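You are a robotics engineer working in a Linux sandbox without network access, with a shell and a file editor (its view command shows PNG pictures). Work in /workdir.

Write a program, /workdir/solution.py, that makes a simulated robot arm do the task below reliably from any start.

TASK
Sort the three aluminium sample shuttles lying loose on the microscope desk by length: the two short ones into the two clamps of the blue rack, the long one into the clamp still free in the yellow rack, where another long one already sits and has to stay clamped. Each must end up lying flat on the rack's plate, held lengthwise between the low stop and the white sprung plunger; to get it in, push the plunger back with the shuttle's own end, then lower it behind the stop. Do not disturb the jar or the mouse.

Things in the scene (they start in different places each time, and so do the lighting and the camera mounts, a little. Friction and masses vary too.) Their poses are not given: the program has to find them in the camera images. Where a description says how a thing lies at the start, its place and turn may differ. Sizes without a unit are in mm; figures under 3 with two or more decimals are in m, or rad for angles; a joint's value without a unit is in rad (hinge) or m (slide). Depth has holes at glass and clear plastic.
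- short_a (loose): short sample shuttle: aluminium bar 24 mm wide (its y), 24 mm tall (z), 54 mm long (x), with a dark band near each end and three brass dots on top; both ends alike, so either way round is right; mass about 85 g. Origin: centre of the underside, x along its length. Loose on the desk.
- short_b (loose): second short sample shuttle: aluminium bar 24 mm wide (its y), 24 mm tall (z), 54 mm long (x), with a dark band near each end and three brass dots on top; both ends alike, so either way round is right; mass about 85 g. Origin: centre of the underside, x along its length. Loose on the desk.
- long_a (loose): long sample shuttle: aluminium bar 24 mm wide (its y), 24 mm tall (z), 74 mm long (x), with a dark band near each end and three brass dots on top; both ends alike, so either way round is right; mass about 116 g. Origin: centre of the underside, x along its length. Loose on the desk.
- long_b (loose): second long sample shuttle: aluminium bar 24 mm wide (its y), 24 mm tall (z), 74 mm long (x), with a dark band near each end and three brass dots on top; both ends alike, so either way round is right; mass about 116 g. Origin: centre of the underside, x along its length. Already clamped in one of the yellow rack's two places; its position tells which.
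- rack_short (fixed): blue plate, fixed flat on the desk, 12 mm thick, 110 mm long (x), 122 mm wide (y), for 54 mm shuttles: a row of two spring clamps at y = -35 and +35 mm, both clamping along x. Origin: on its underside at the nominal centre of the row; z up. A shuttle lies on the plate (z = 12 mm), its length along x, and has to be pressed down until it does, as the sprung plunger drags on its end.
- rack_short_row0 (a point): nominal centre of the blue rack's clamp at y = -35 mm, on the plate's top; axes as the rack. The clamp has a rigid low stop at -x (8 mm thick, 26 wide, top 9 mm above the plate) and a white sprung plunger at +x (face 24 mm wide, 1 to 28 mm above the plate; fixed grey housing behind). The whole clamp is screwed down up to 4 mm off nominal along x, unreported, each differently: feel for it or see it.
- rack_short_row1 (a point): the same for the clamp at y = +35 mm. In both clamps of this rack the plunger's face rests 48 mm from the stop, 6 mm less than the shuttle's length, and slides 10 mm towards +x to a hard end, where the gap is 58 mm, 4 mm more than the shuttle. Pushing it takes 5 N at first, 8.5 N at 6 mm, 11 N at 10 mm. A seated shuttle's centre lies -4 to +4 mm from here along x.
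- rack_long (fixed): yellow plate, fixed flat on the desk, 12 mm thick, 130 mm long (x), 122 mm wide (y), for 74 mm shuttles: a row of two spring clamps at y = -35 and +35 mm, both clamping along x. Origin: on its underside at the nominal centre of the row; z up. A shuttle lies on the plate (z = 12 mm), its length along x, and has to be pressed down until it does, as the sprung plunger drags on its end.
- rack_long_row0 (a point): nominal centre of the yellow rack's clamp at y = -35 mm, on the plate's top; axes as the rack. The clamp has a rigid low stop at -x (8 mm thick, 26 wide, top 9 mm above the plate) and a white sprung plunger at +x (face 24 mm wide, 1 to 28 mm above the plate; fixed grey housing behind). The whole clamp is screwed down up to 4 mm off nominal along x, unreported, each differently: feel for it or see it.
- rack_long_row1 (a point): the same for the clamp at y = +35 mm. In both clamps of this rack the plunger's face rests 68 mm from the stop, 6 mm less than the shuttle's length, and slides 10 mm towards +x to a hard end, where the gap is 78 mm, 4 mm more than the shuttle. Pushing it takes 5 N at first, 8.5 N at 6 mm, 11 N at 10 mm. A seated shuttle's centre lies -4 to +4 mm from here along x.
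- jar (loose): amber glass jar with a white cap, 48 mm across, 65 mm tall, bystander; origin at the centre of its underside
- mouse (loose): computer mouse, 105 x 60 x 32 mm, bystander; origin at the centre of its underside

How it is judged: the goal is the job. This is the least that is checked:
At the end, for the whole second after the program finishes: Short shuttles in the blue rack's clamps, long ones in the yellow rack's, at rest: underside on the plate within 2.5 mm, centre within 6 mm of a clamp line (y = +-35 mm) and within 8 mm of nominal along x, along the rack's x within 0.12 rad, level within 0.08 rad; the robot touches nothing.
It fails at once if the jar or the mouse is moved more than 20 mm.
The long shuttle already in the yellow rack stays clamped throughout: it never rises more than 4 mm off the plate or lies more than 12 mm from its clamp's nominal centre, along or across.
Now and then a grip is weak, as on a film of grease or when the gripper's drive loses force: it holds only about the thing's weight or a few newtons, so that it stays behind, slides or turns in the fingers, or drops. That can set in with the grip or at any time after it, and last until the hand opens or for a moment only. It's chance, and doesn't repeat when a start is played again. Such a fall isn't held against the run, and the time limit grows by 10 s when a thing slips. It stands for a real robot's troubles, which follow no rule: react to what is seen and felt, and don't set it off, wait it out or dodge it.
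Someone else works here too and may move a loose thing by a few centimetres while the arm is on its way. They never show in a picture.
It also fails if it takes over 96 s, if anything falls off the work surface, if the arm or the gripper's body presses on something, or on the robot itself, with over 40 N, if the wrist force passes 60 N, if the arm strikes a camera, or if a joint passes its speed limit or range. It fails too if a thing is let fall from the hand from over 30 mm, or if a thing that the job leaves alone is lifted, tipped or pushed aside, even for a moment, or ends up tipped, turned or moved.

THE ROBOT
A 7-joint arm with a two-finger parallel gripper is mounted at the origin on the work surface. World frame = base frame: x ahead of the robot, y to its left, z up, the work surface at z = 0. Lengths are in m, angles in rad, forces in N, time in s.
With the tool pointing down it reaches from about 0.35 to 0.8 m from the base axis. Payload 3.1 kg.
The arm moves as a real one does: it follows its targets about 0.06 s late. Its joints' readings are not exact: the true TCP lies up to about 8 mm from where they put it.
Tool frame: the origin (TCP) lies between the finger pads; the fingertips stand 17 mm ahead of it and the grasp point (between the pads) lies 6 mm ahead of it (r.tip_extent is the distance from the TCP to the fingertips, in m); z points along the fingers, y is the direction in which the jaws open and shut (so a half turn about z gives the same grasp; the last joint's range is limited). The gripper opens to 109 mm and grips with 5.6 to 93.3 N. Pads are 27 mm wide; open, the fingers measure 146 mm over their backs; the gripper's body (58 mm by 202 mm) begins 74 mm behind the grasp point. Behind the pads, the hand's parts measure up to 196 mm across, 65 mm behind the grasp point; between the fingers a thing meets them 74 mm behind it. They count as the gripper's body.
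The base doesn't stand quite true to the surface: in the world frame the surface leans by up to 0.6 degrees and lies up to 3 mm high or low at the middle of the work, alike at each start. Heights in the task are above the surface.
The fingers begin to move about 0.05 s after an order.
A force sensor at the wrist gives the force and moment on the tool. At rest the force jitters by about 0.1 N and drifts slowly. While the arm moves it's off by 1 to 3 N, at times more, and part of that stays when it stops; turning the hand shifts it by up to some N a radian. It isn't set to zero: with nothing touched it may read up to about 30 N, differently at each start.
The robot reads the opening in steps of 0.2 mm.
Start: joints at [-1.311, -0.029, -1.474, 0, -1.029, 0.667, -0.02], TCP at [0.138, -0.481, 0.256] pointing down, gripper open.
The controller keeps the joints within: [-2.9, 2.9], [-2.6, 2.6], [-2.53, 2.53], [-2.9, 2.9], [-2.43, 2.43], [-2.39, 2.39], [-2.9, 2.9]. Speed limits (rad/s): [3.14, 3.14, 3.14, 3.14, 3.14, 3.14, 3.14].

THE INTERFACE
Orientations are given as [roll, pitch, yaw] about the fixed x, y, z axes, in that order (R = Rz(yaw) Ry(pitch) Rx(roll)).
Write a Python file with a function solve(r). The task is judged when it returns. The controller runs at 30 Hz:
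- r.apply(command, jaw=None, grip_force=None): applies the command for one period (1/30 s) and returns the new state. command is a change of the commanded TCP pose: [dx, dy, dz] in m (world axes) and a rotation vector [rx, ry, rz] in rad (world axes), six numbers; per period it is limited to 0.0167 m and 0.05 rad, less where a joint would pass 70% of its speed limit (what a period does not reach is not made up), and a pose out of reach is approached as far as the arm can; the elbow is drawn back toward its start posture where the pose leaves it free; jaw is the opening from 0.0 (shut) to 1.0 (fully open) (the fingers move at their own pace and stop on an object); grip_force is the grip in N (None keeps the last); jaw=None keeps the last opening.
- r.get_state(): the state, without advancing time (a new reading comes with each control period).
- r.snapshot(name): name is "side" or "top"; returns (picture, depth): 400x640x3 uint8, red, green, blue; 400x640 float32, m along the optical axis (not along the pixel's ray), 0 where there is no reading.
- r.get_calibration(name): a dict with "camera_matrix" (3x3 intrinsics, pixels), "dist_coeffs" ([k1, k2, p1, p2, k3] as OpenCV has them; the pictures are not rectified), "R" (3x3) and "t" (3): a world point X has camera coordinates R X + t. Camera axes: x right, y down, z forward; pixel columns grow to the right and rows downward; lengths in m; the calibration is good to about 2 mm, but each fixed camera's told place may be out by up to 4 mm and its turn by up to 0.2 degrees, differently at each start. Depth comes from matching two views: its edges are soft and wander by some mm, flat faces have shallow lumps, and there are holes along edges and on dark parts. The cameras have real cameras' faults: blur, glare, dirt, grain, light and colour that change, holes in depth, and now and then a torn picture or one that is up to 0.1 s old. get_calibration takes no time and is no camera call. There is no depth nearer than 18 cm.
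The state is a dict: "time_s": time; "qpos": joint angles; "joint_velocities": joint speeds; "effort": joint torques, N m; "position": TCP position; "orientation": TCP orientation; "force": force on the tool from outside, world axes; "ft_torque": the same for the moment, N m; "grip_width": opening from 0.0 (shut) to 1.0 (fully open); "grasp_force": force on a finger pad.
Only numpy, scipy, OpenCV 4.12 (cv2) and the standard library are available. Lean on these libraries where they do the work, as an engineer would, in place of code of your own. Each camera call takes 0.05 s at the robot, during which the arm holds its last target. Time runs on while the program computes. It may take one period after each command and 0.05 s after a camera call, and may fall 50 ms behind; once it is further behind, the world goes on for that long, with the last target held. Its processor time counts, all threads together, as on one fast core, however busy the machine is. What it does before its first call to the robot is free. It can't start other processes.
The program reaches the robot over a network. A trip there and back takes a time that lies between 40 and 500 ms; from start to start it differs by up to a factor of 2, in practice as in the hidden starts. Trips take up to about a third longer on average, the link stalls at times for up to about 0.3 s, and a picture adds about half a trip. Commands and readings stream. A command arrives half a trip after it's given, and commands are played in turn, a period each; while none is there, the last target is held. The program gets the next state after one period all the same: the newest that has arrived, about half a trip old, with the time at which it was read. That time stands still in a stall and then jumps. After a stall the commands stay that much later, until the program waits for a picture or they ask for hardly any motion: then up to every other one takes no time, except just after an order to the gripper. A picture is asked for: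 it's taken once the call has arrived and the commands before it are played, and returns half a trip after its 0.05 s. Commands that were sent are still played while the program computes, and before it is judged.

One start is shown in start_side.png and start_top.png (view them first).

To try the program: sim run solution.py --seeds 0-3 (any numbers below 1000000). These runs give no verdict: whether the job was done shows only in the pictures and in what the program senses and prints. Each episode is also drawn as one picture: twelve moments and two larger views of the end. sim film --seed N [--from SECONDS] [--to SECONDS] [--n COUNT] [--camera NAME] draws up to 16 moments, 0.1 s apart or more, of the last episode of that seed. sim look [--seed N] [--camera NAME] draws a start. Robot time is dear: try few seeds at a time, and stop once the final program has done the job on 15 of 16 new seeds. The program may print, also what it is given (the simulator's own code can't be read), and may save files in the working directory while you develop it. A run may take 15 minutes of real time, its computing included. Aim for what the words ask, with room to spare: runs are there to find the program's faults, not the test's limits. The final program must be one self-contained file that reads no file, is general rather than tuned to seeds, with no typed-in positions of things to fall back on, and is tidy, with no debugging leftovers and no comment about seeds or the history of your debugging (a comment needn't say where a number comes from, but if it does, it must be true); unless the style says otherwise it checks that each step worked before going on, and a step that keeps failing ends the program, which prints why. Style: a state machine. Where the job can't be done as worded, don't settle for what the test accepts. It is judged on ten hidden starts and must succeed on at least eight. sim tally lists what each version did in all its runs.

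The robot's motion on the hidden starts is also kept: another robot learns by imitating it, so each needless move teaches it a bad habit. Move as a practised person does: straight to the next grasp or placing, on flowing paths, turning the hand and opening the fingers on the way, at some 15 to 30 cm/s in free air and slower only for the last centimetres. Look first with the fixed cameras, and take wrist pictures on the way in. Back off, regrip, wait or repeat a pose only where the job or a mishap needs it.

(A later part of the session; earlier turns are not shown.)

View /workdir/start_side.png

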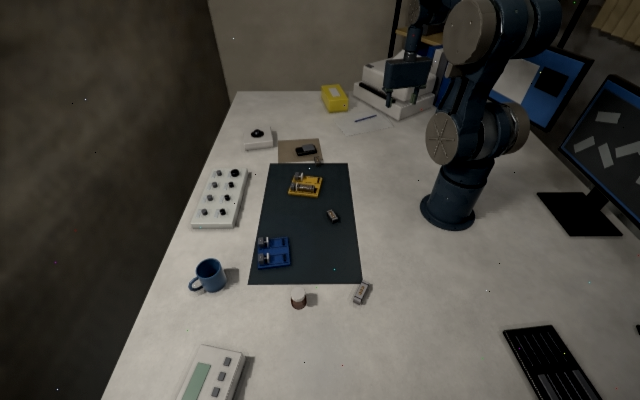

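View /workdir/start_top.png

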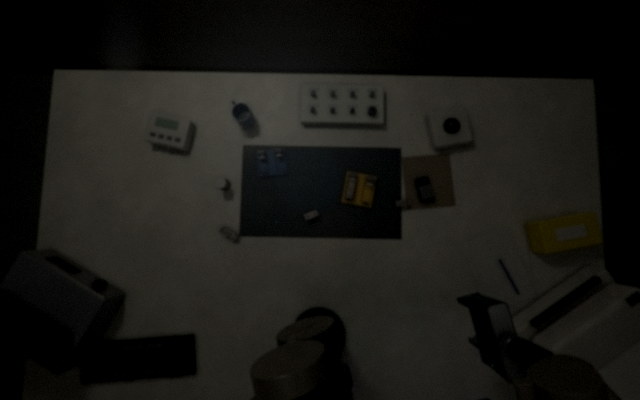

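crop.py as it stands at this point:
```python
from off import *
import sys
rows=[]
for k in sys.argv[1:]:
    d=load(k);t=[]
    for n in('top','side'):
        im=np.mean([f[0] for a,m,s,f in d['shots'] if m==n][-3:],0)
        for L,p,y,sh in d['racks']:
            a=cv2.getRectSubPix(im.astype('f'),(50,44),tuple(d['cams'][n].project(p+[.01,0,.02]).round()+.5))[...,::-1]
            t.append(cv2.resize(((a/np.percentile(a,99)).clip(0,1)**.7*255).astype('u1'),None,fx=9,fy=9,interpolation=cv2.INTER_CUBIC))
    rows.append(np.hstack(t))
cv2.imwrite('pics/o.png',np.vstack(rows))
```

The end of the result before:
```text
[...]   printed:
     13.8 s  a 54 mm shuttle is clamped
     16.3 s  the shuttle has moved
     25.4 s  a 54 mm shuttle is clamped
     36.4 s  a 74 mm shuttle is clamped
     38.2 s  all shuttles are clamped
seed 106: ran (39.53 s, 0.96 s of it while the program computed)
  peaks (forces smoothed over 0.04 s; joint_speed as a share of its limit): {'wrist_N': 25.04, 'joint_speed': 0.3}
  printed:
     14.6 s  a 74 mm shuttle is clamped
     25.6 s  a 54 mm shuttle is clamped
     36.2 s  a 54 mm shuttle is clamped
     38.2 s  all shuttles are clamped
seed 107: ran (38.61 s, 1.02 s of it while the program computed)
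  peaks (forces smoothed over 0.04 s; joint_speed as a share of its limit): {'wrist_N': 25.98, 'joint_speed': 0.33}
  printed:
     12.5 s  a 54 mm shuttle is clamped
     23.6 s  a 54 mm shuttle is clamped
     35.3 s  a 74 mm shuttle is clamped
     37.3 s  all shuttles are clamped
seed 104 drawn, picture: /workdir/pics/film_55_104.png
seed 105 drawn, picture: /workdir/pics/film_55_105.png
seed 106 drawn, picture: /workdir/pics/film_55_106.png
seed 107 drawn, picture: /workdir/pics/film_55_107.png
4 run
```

```bash
cd /workdir && cat > ends.py <<'E'
import sys,glob,cv2,numpy as np,os
T=[]
for k in sys.argv[1:]:
    f=max(glob.glob(f'pics/film_*_{k}.png'),key=os.path.getmtime);im=cv2.imread(f)[675:,600:][170:330,190:370]
    im=cv2.resize(im,None,fx=4,fy=4,interpolation=cv2.INTER_CUBIC);cv2.putText(im,k,(5,30),0,1,(0,255,255),2);T.append(im)
cv2.imwrite('pics/o.png',np.vstack([np.hstack(T[i:i+2]) for i in range(0,len(T),2)]))
E
python3 ends.py 104 105 106 107
```

View /workdir/pics/o.png

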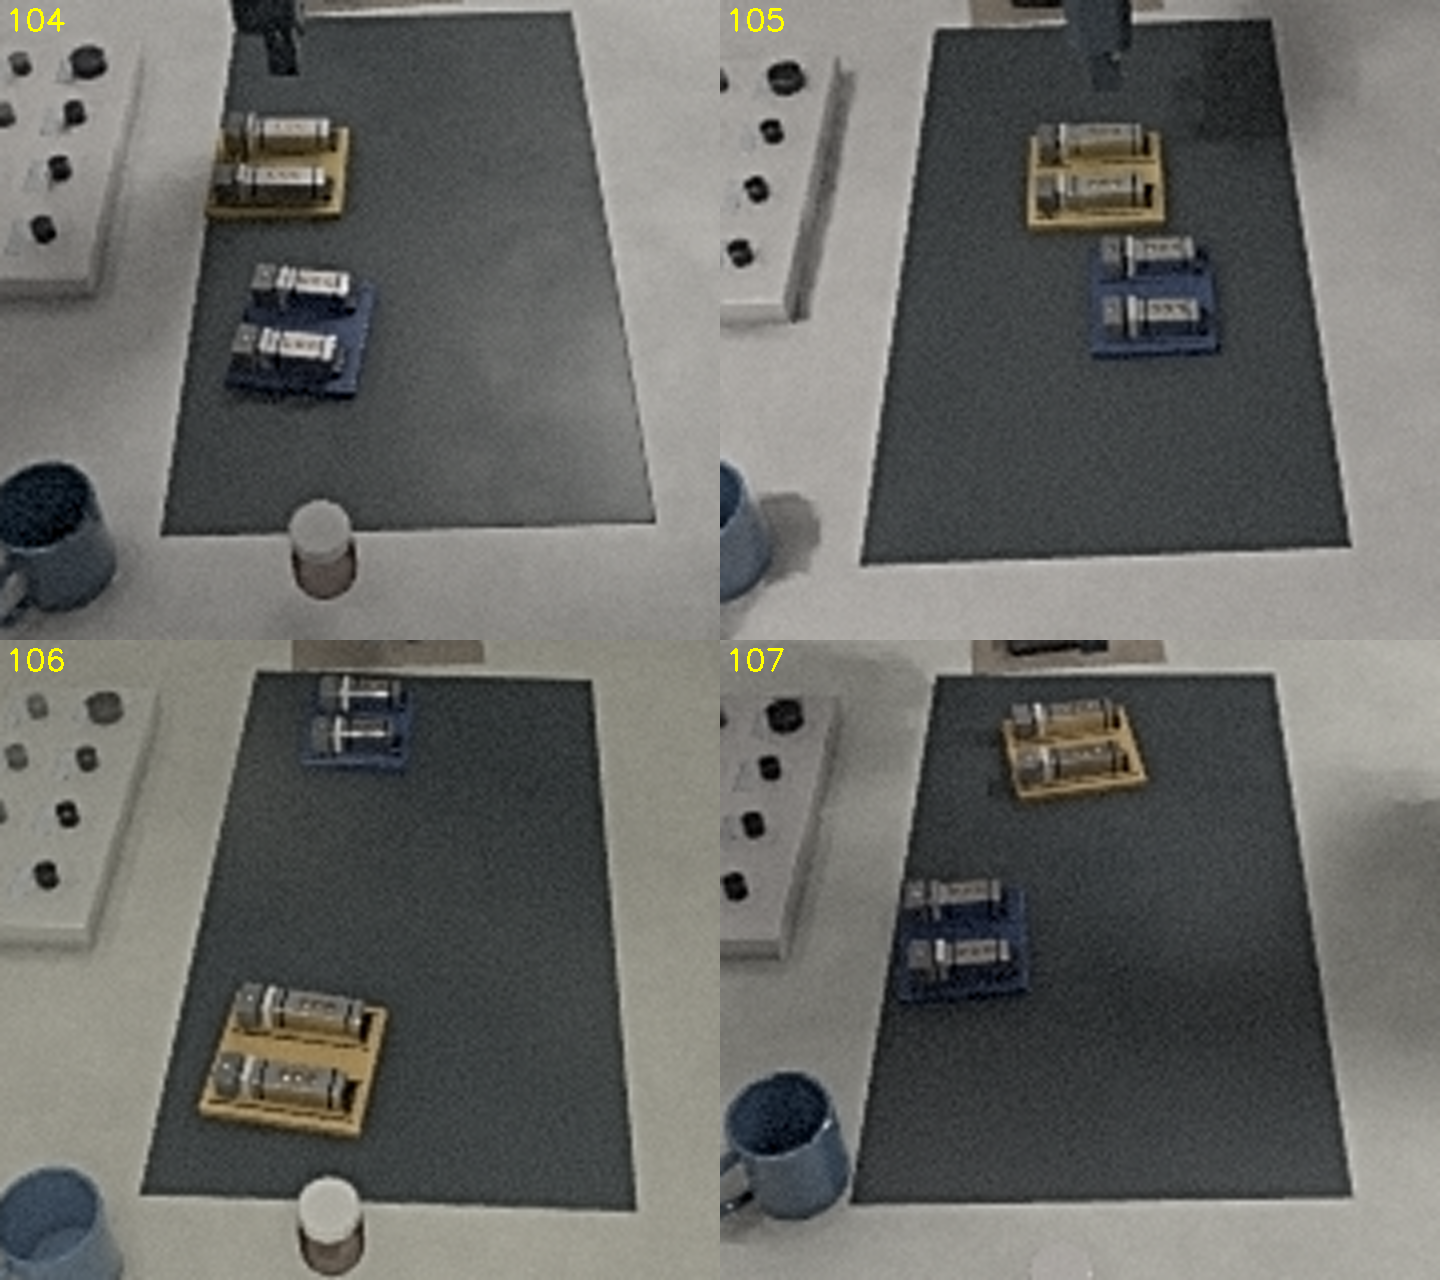

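```bash
cd /workdir && sim run solution.py --seeds 108-111 | grep -v drawn; python3 ends.py 108 109 110 111
```

View /workdir/pics/o.png

```text
seed 108: ran (38.61 s, 1.17 s of it while the program computed)
  peaks (forces smoothed over 0.04 s; joint_speed as a share of its limit): {'wrist_N': 28.56, 'joint_speed': 0.41}; upsets: ['short_a was moved 27 mm at 2.6 s']
  printed:
      4.6 s  the shuttle has moved
     14.2 s  a 54 mm shuttle is clamped
     24.5 s  a 54 mm shuttle is clamped
     35.2 s  a 74 mm shuttle is clamped
     37.3 s  all shuttles are clamped
seed 109: ran (46.28 s, 1.12 s of it while the program computed)
  peaks (forces smoothed over 0.04 s; joint_speed as a share of its limit): {'wrist_N': 32.24, 'joint_speed': 0.47}
  printed:
      7.1 s  the shuttle slipped
     20.8 s  a 74 mm shuttle is clamped
     32.0 s  a 54 mm shuttle is clamped
     43.2 s  a 54 mm shuttle is clamped
     45.0 s  all shuttles are clamped
seed 110: ran (39.7 s, 0.97 s of it while the program computed)
  peaks (forces smoothed over 0.04 s; joint_speed as a share of its limit): {'wrist_N': 24.58, 'joint_speed': 0.25}
  printed:
     13.6 s  a 74 mm shuttle is clamped
     25.0 s  a 54 mm shuttle is clamped
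     36.6 s  a 54 mm shuttle is clamped
     38.4 s  all shuttles are clamped
seed 111: ran (45.68 s, 0.95 s of it while the program computed)
  peaks (forces smoothed over 0.04 s; joint_speed as a share of its limit): {'wrist_N': 26.11, 'joint_speed': 0.4}
  printed:
      7.6 s  the shuttle slipped
     19.3 s  a 74 mm shuttle is clamped
     30.4 s  a 54 mm shuttle is clamped
     42.2 s  a 54 mm shuttle is clamped
     44.3 s  all shuttles are clamped
4 run
```

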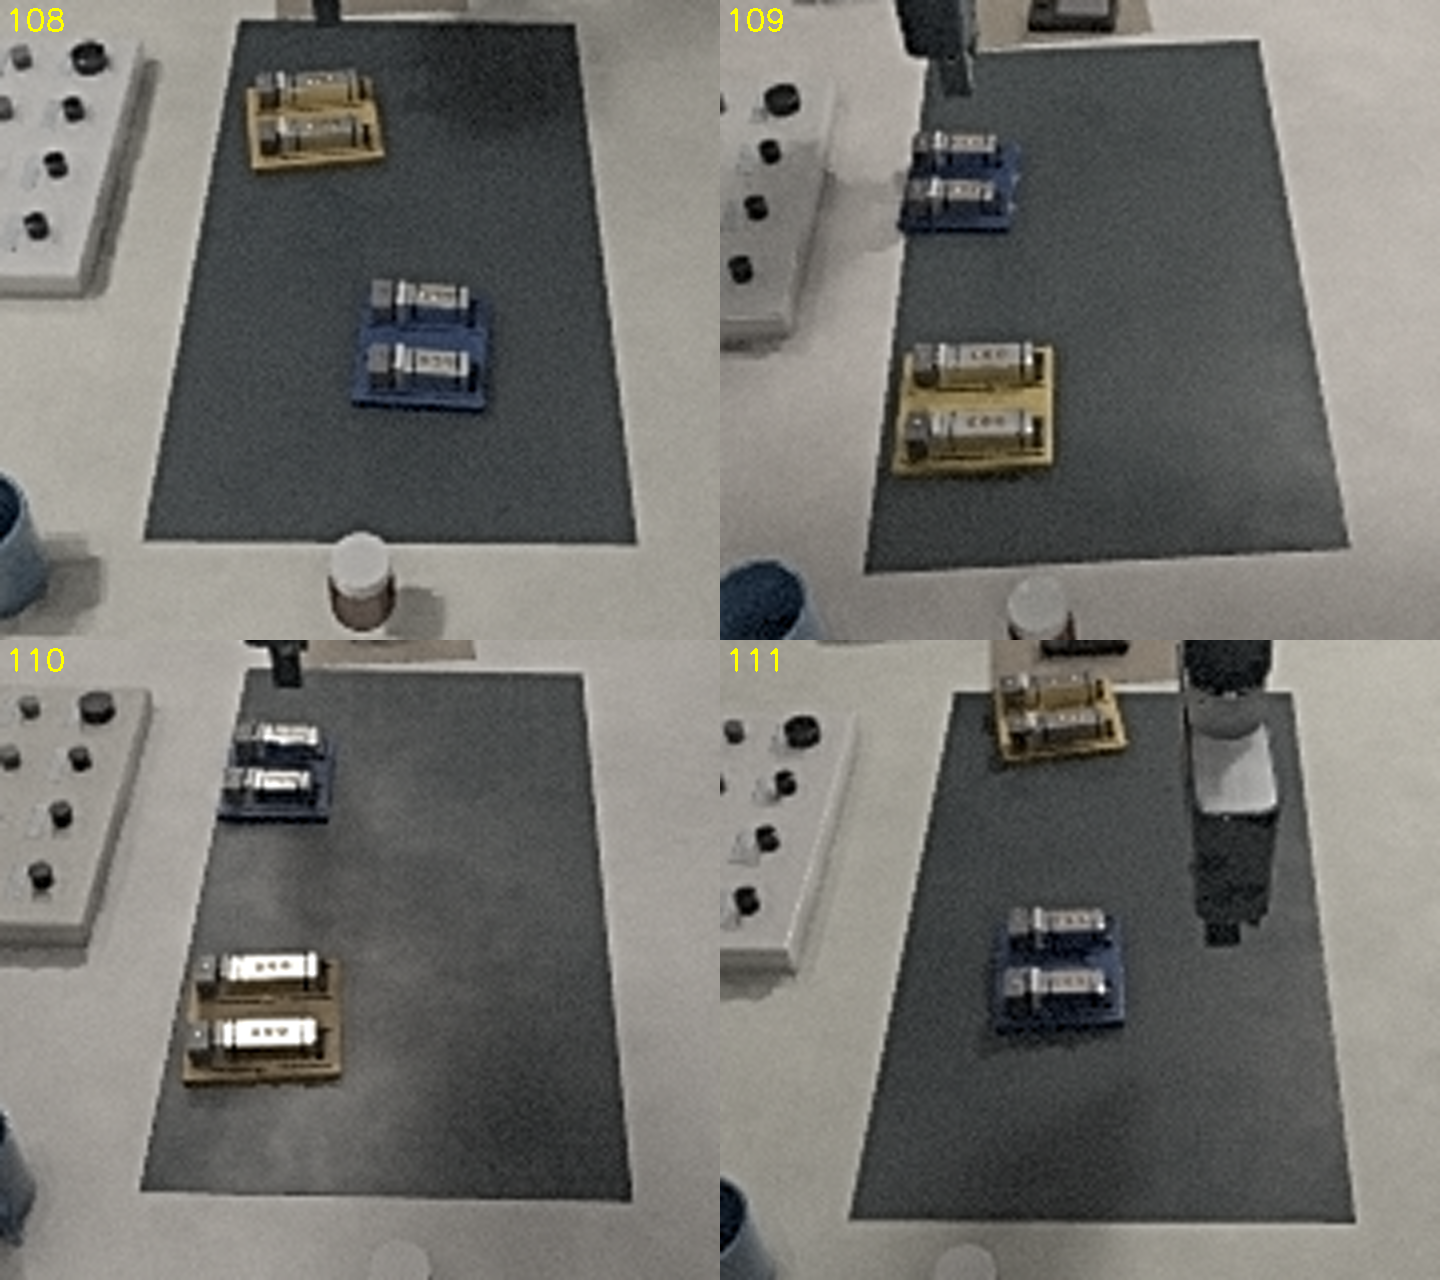

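```bash
cd /workdir && sim run solution.py --seeds 112-115 | grep -v drawn; python3 ends.py 112 113 114 115
```

View /workdir/pics/o.png

```text
seed 112: ran (55.82 s, 1.1 s of it while the program computed)
  peaks (forces smoothed over 0.04 s; joint_speed as a share of its limit): {'wrist_N': 24.88, 'joint_speed': 0.31}
  printed:
      7.1 s  the shuttle slipped
     15.9 s  the shuttle slipped
     29.1 s  a 54 mm shuttle is clamped
     41.5 s  a 54 mm shuttle is clamped
     52.5 s  a 74 mm shuttle is clamped
     54.5 s  all shuttles are clamped
seed 113: ran (52.43 s, 0.98 s of it while the program computed)
  peaks (forces smoothed over 0.04 s; joint_speed as a share of its limit): {'wrist_N': 26.63, 'joint_speed': 0.39}
  printed:
     12.8 s  a 54 mm shuttle is clamped
     24.4 s  a 54 mm shuttle is clamped
     33.6 s  the plunger did not go back as it should
     49.1 s  a 74 mm shuttle is clamped
     51.1 s  all shuttles are clamped
seed 114: ran (40.12 s, 0.96 s of it while the program computed)
  peaks (forces smoothed over 0.04 s; joint_speed as a share of its limit): {'wrist_N': 23.57, 'joint_speed': 0.47}
  printed:
     12.1 s  a 54 mm shuttle is clamped
     22.4 s  a 74 mm shuttle is clamped
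     32.6 s  the shuttle could not be felt in its seat
     37.1 s  a 54 mm shuttle is clamped
     38.8 s  all shuttles are clamped
seed 115: ran (38.89 s, 0.79 s of it while the program computed)
  peaks (forces smoothed over 0.04 s; joint_speed as a share of its limit): {'wrist_N': 24.06, 'joint_speed': 0.42}
  printed:
     12.0 s  a 54 mm shuttle is clamped
     24.0 s  a 74 mm shuttle is clamped
     35.5 s  a 54 mm shuttle is clamped
     37.6 s  all shuttles are clamped
4 run
```

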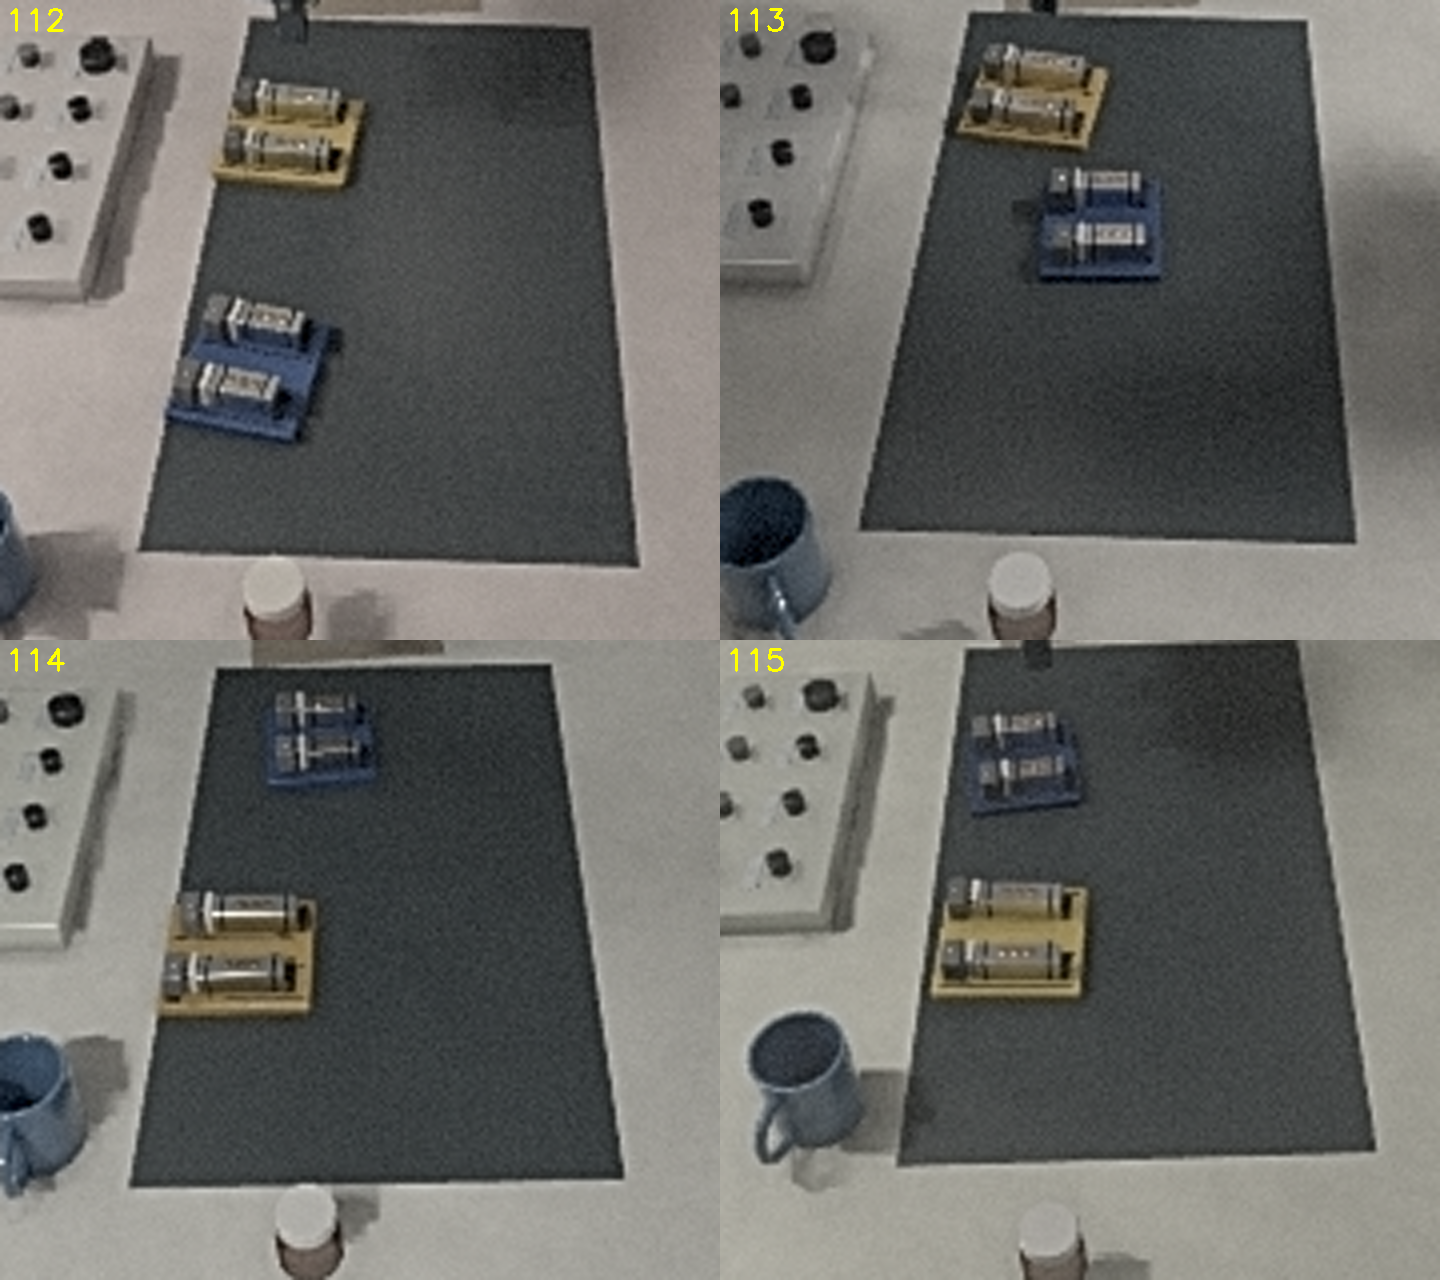

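```bash
cd /workdir && sim run solution.py --seeds 116-119 | grep -v drawn; python3 ends.py 116 117 118 119
```

View /workdir/pics/o.png

```text
seed 116: ran (38.31 s, 0.88 s of it while the program computed)
  peaks (forces smoothed over 0.04 s; joint_speed as a share of its limit): {'wrist_N': 25.62, 'joint_speed': 0.25}
  printed:
     13.8 s  a 54 mm shuttle is clamped
     23.8 s  a 54 mm shuttle is clamped
     35.0 s  a 74 mm shuttle is clamped
     37.0 s  all shuttles are clamped
seed 117: ran (45.7 s, 1.14 s of it while the program computed)
  peaks (forces smoothed over 0.04 s; joint_speed as a share of its limit): {'wrist_N': 28.1, 'joint_speed': 0.3}; upsets: ['short_a was moved 29 mm at 2.6 s']
  printed:
      4.8 s  the shuttle has moved
      7.8 s  the shuttle slipped
     19.1 s  a 54 mm shuttle is clamped
     30.4 s  a 74 mm shuttle is clamped
     42.3 s  a 54 mm shuttle is clamped
     44.4 s  all shuttles are clamped
seed 118: ran (41.88 s, 1.14 s of it while the program computed)
  peaks (forces smoothed over 0.04 s; joint_speed as a share of its limit): {'wrist_N': 23.93, 'joint_speed': 0.25}; upsets: ['short_a was moved 15 mm at 3.6 s']
  printed:
     14.2 s  a 74 mm shuttle is clamped
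     27.0 s  a 54 mm shuttle is clamped
     30.1 s  the shuttle has moved
     38.7 s  a 54 mm shuttle is clamped
     40.5 s  all shuttles are clamped
seed 119: ran (40.93 s, 1.07 s of it while the program computed)
  peaks (forces smoothed over 0.04 s; joint_speed as a share of its limit): {'wrist_N': 24.33, 'joint_speed': 0.47}; upsets: ['short_a was moved 27 mm at 2.9 s']
  printed:
      4.6 s  the shuttle has moved
     13.4 s  a 54 mm shuttle is clamped
     25.0 s  a 54 mm shuttle is clamped
     37.8 s  a 74 mm shuttle is clamped
     39.6 s  all shuttles are clamped
4 run
```

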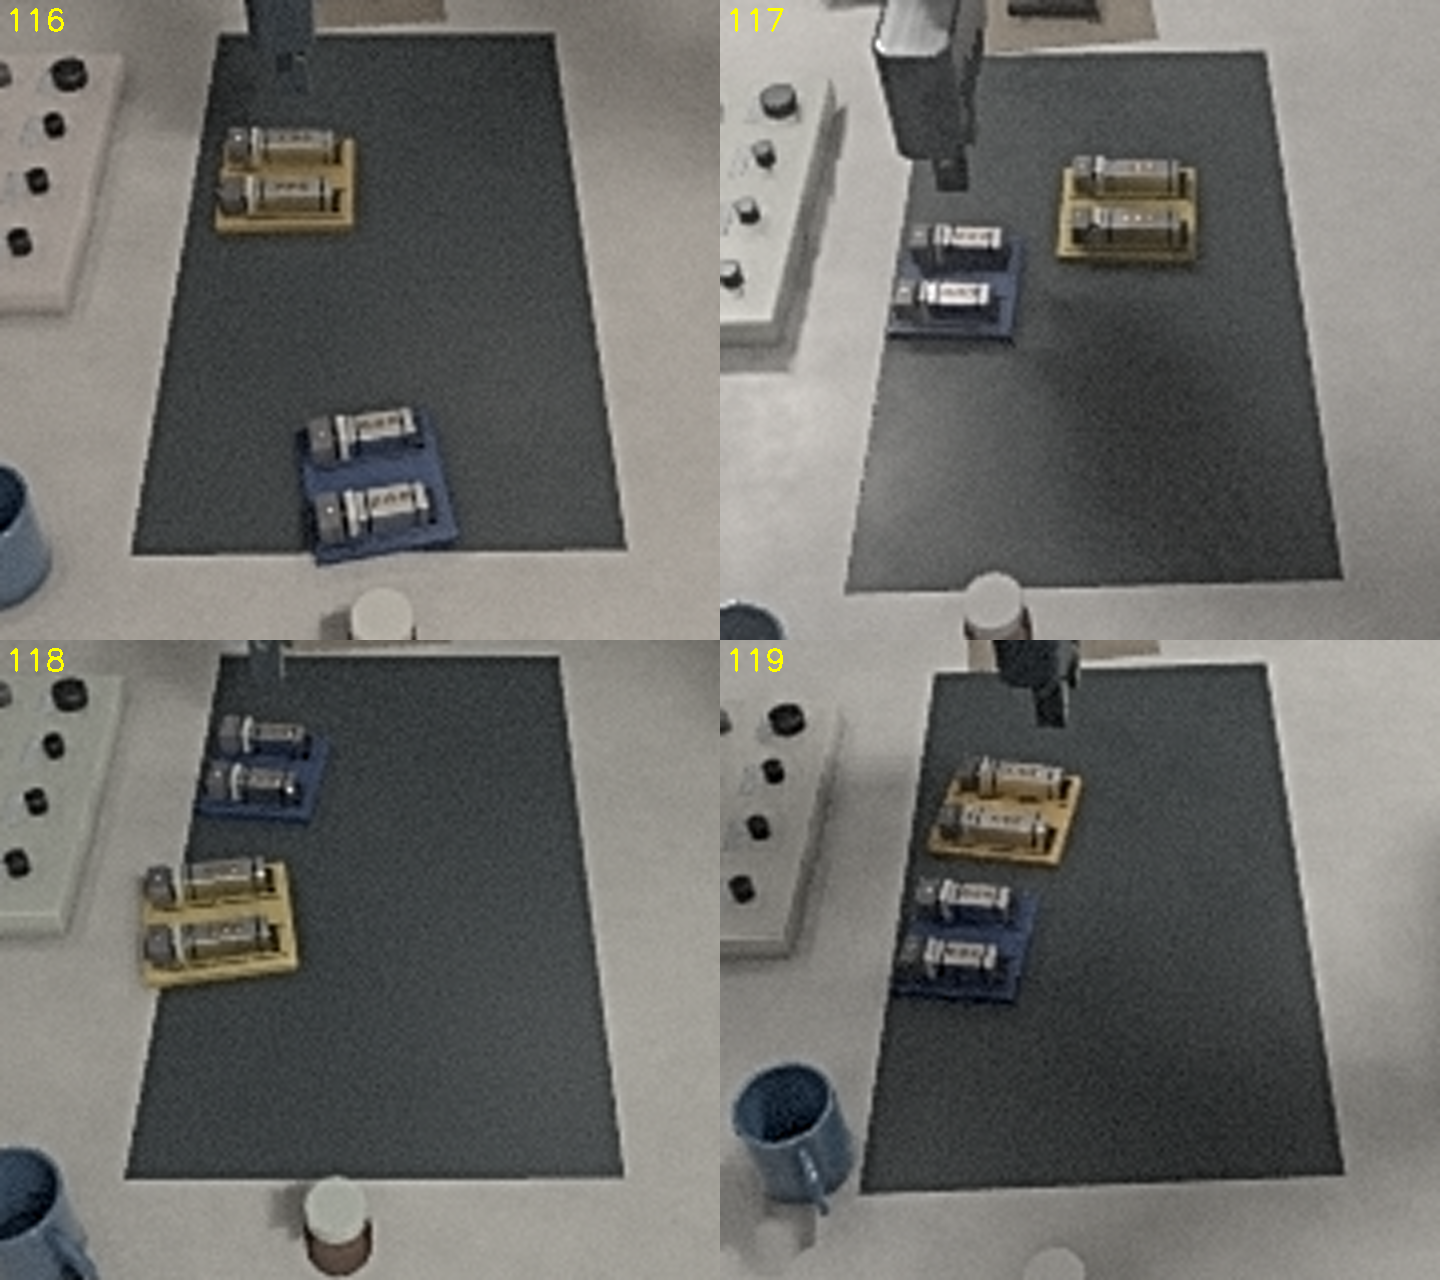

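```bash
cd /workdir && sim tally | tail -9; grep -nE "open\(|pickle|seed|debug|TODO" solution.py; wc -l solution.py
```

```text
version 10, dev.py: 4 runs, on seeds 10-13; peak wrist force 27 N, highest fall 43 mm, largest shift of a thing to be left alone 0 mm
version 11, dev.py: 4 runs, on seeds 12-15; peak wrist force 60 N, highest fall 14 mm, largest shift of a thing to be left alone 0 mm
version 12, dev.py: 1 runs, on seeds 13; peak wrist force 24 N, highest fall 7 mm, largest shift of a thing to be left alone 0 mm
version 13, dev.py: 3 runs, on seeds 16-18; peak wrist force 26 N, highest fall 42 mm, largest shift of a thing to be left alone 0 mm
version 14, dev.py: 1 runs, on seeds 16; peak wrist force 27 N, highest fall 38 mm, largest shift of a thing to be left alone 0 mm
version 15, dev.py: 2 runs, on seeds 19-20; peak wrist force 34 N, highest fall 48 mm, largest shift of a thing to be left alone 0 mm
version 16, solution.py: 4 runs, on seeds 100-103; peak wrist force 29 N, highest fall 0 mm, largest shift of a thing to be left alone 0 mm
version 17, dev.py: 1 runs, on seeds 103; peak wrist force 30 N, highest fall 0 mm, largest shift of a thing to be left alone 0 mm
version 18, solution.py as it stands: 16 runs, on seeds 104-119; peak wrist force 32 N, highest fall 0 mm, largest shift of a thing to be left alone 0 mm
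1168 solution.py
```

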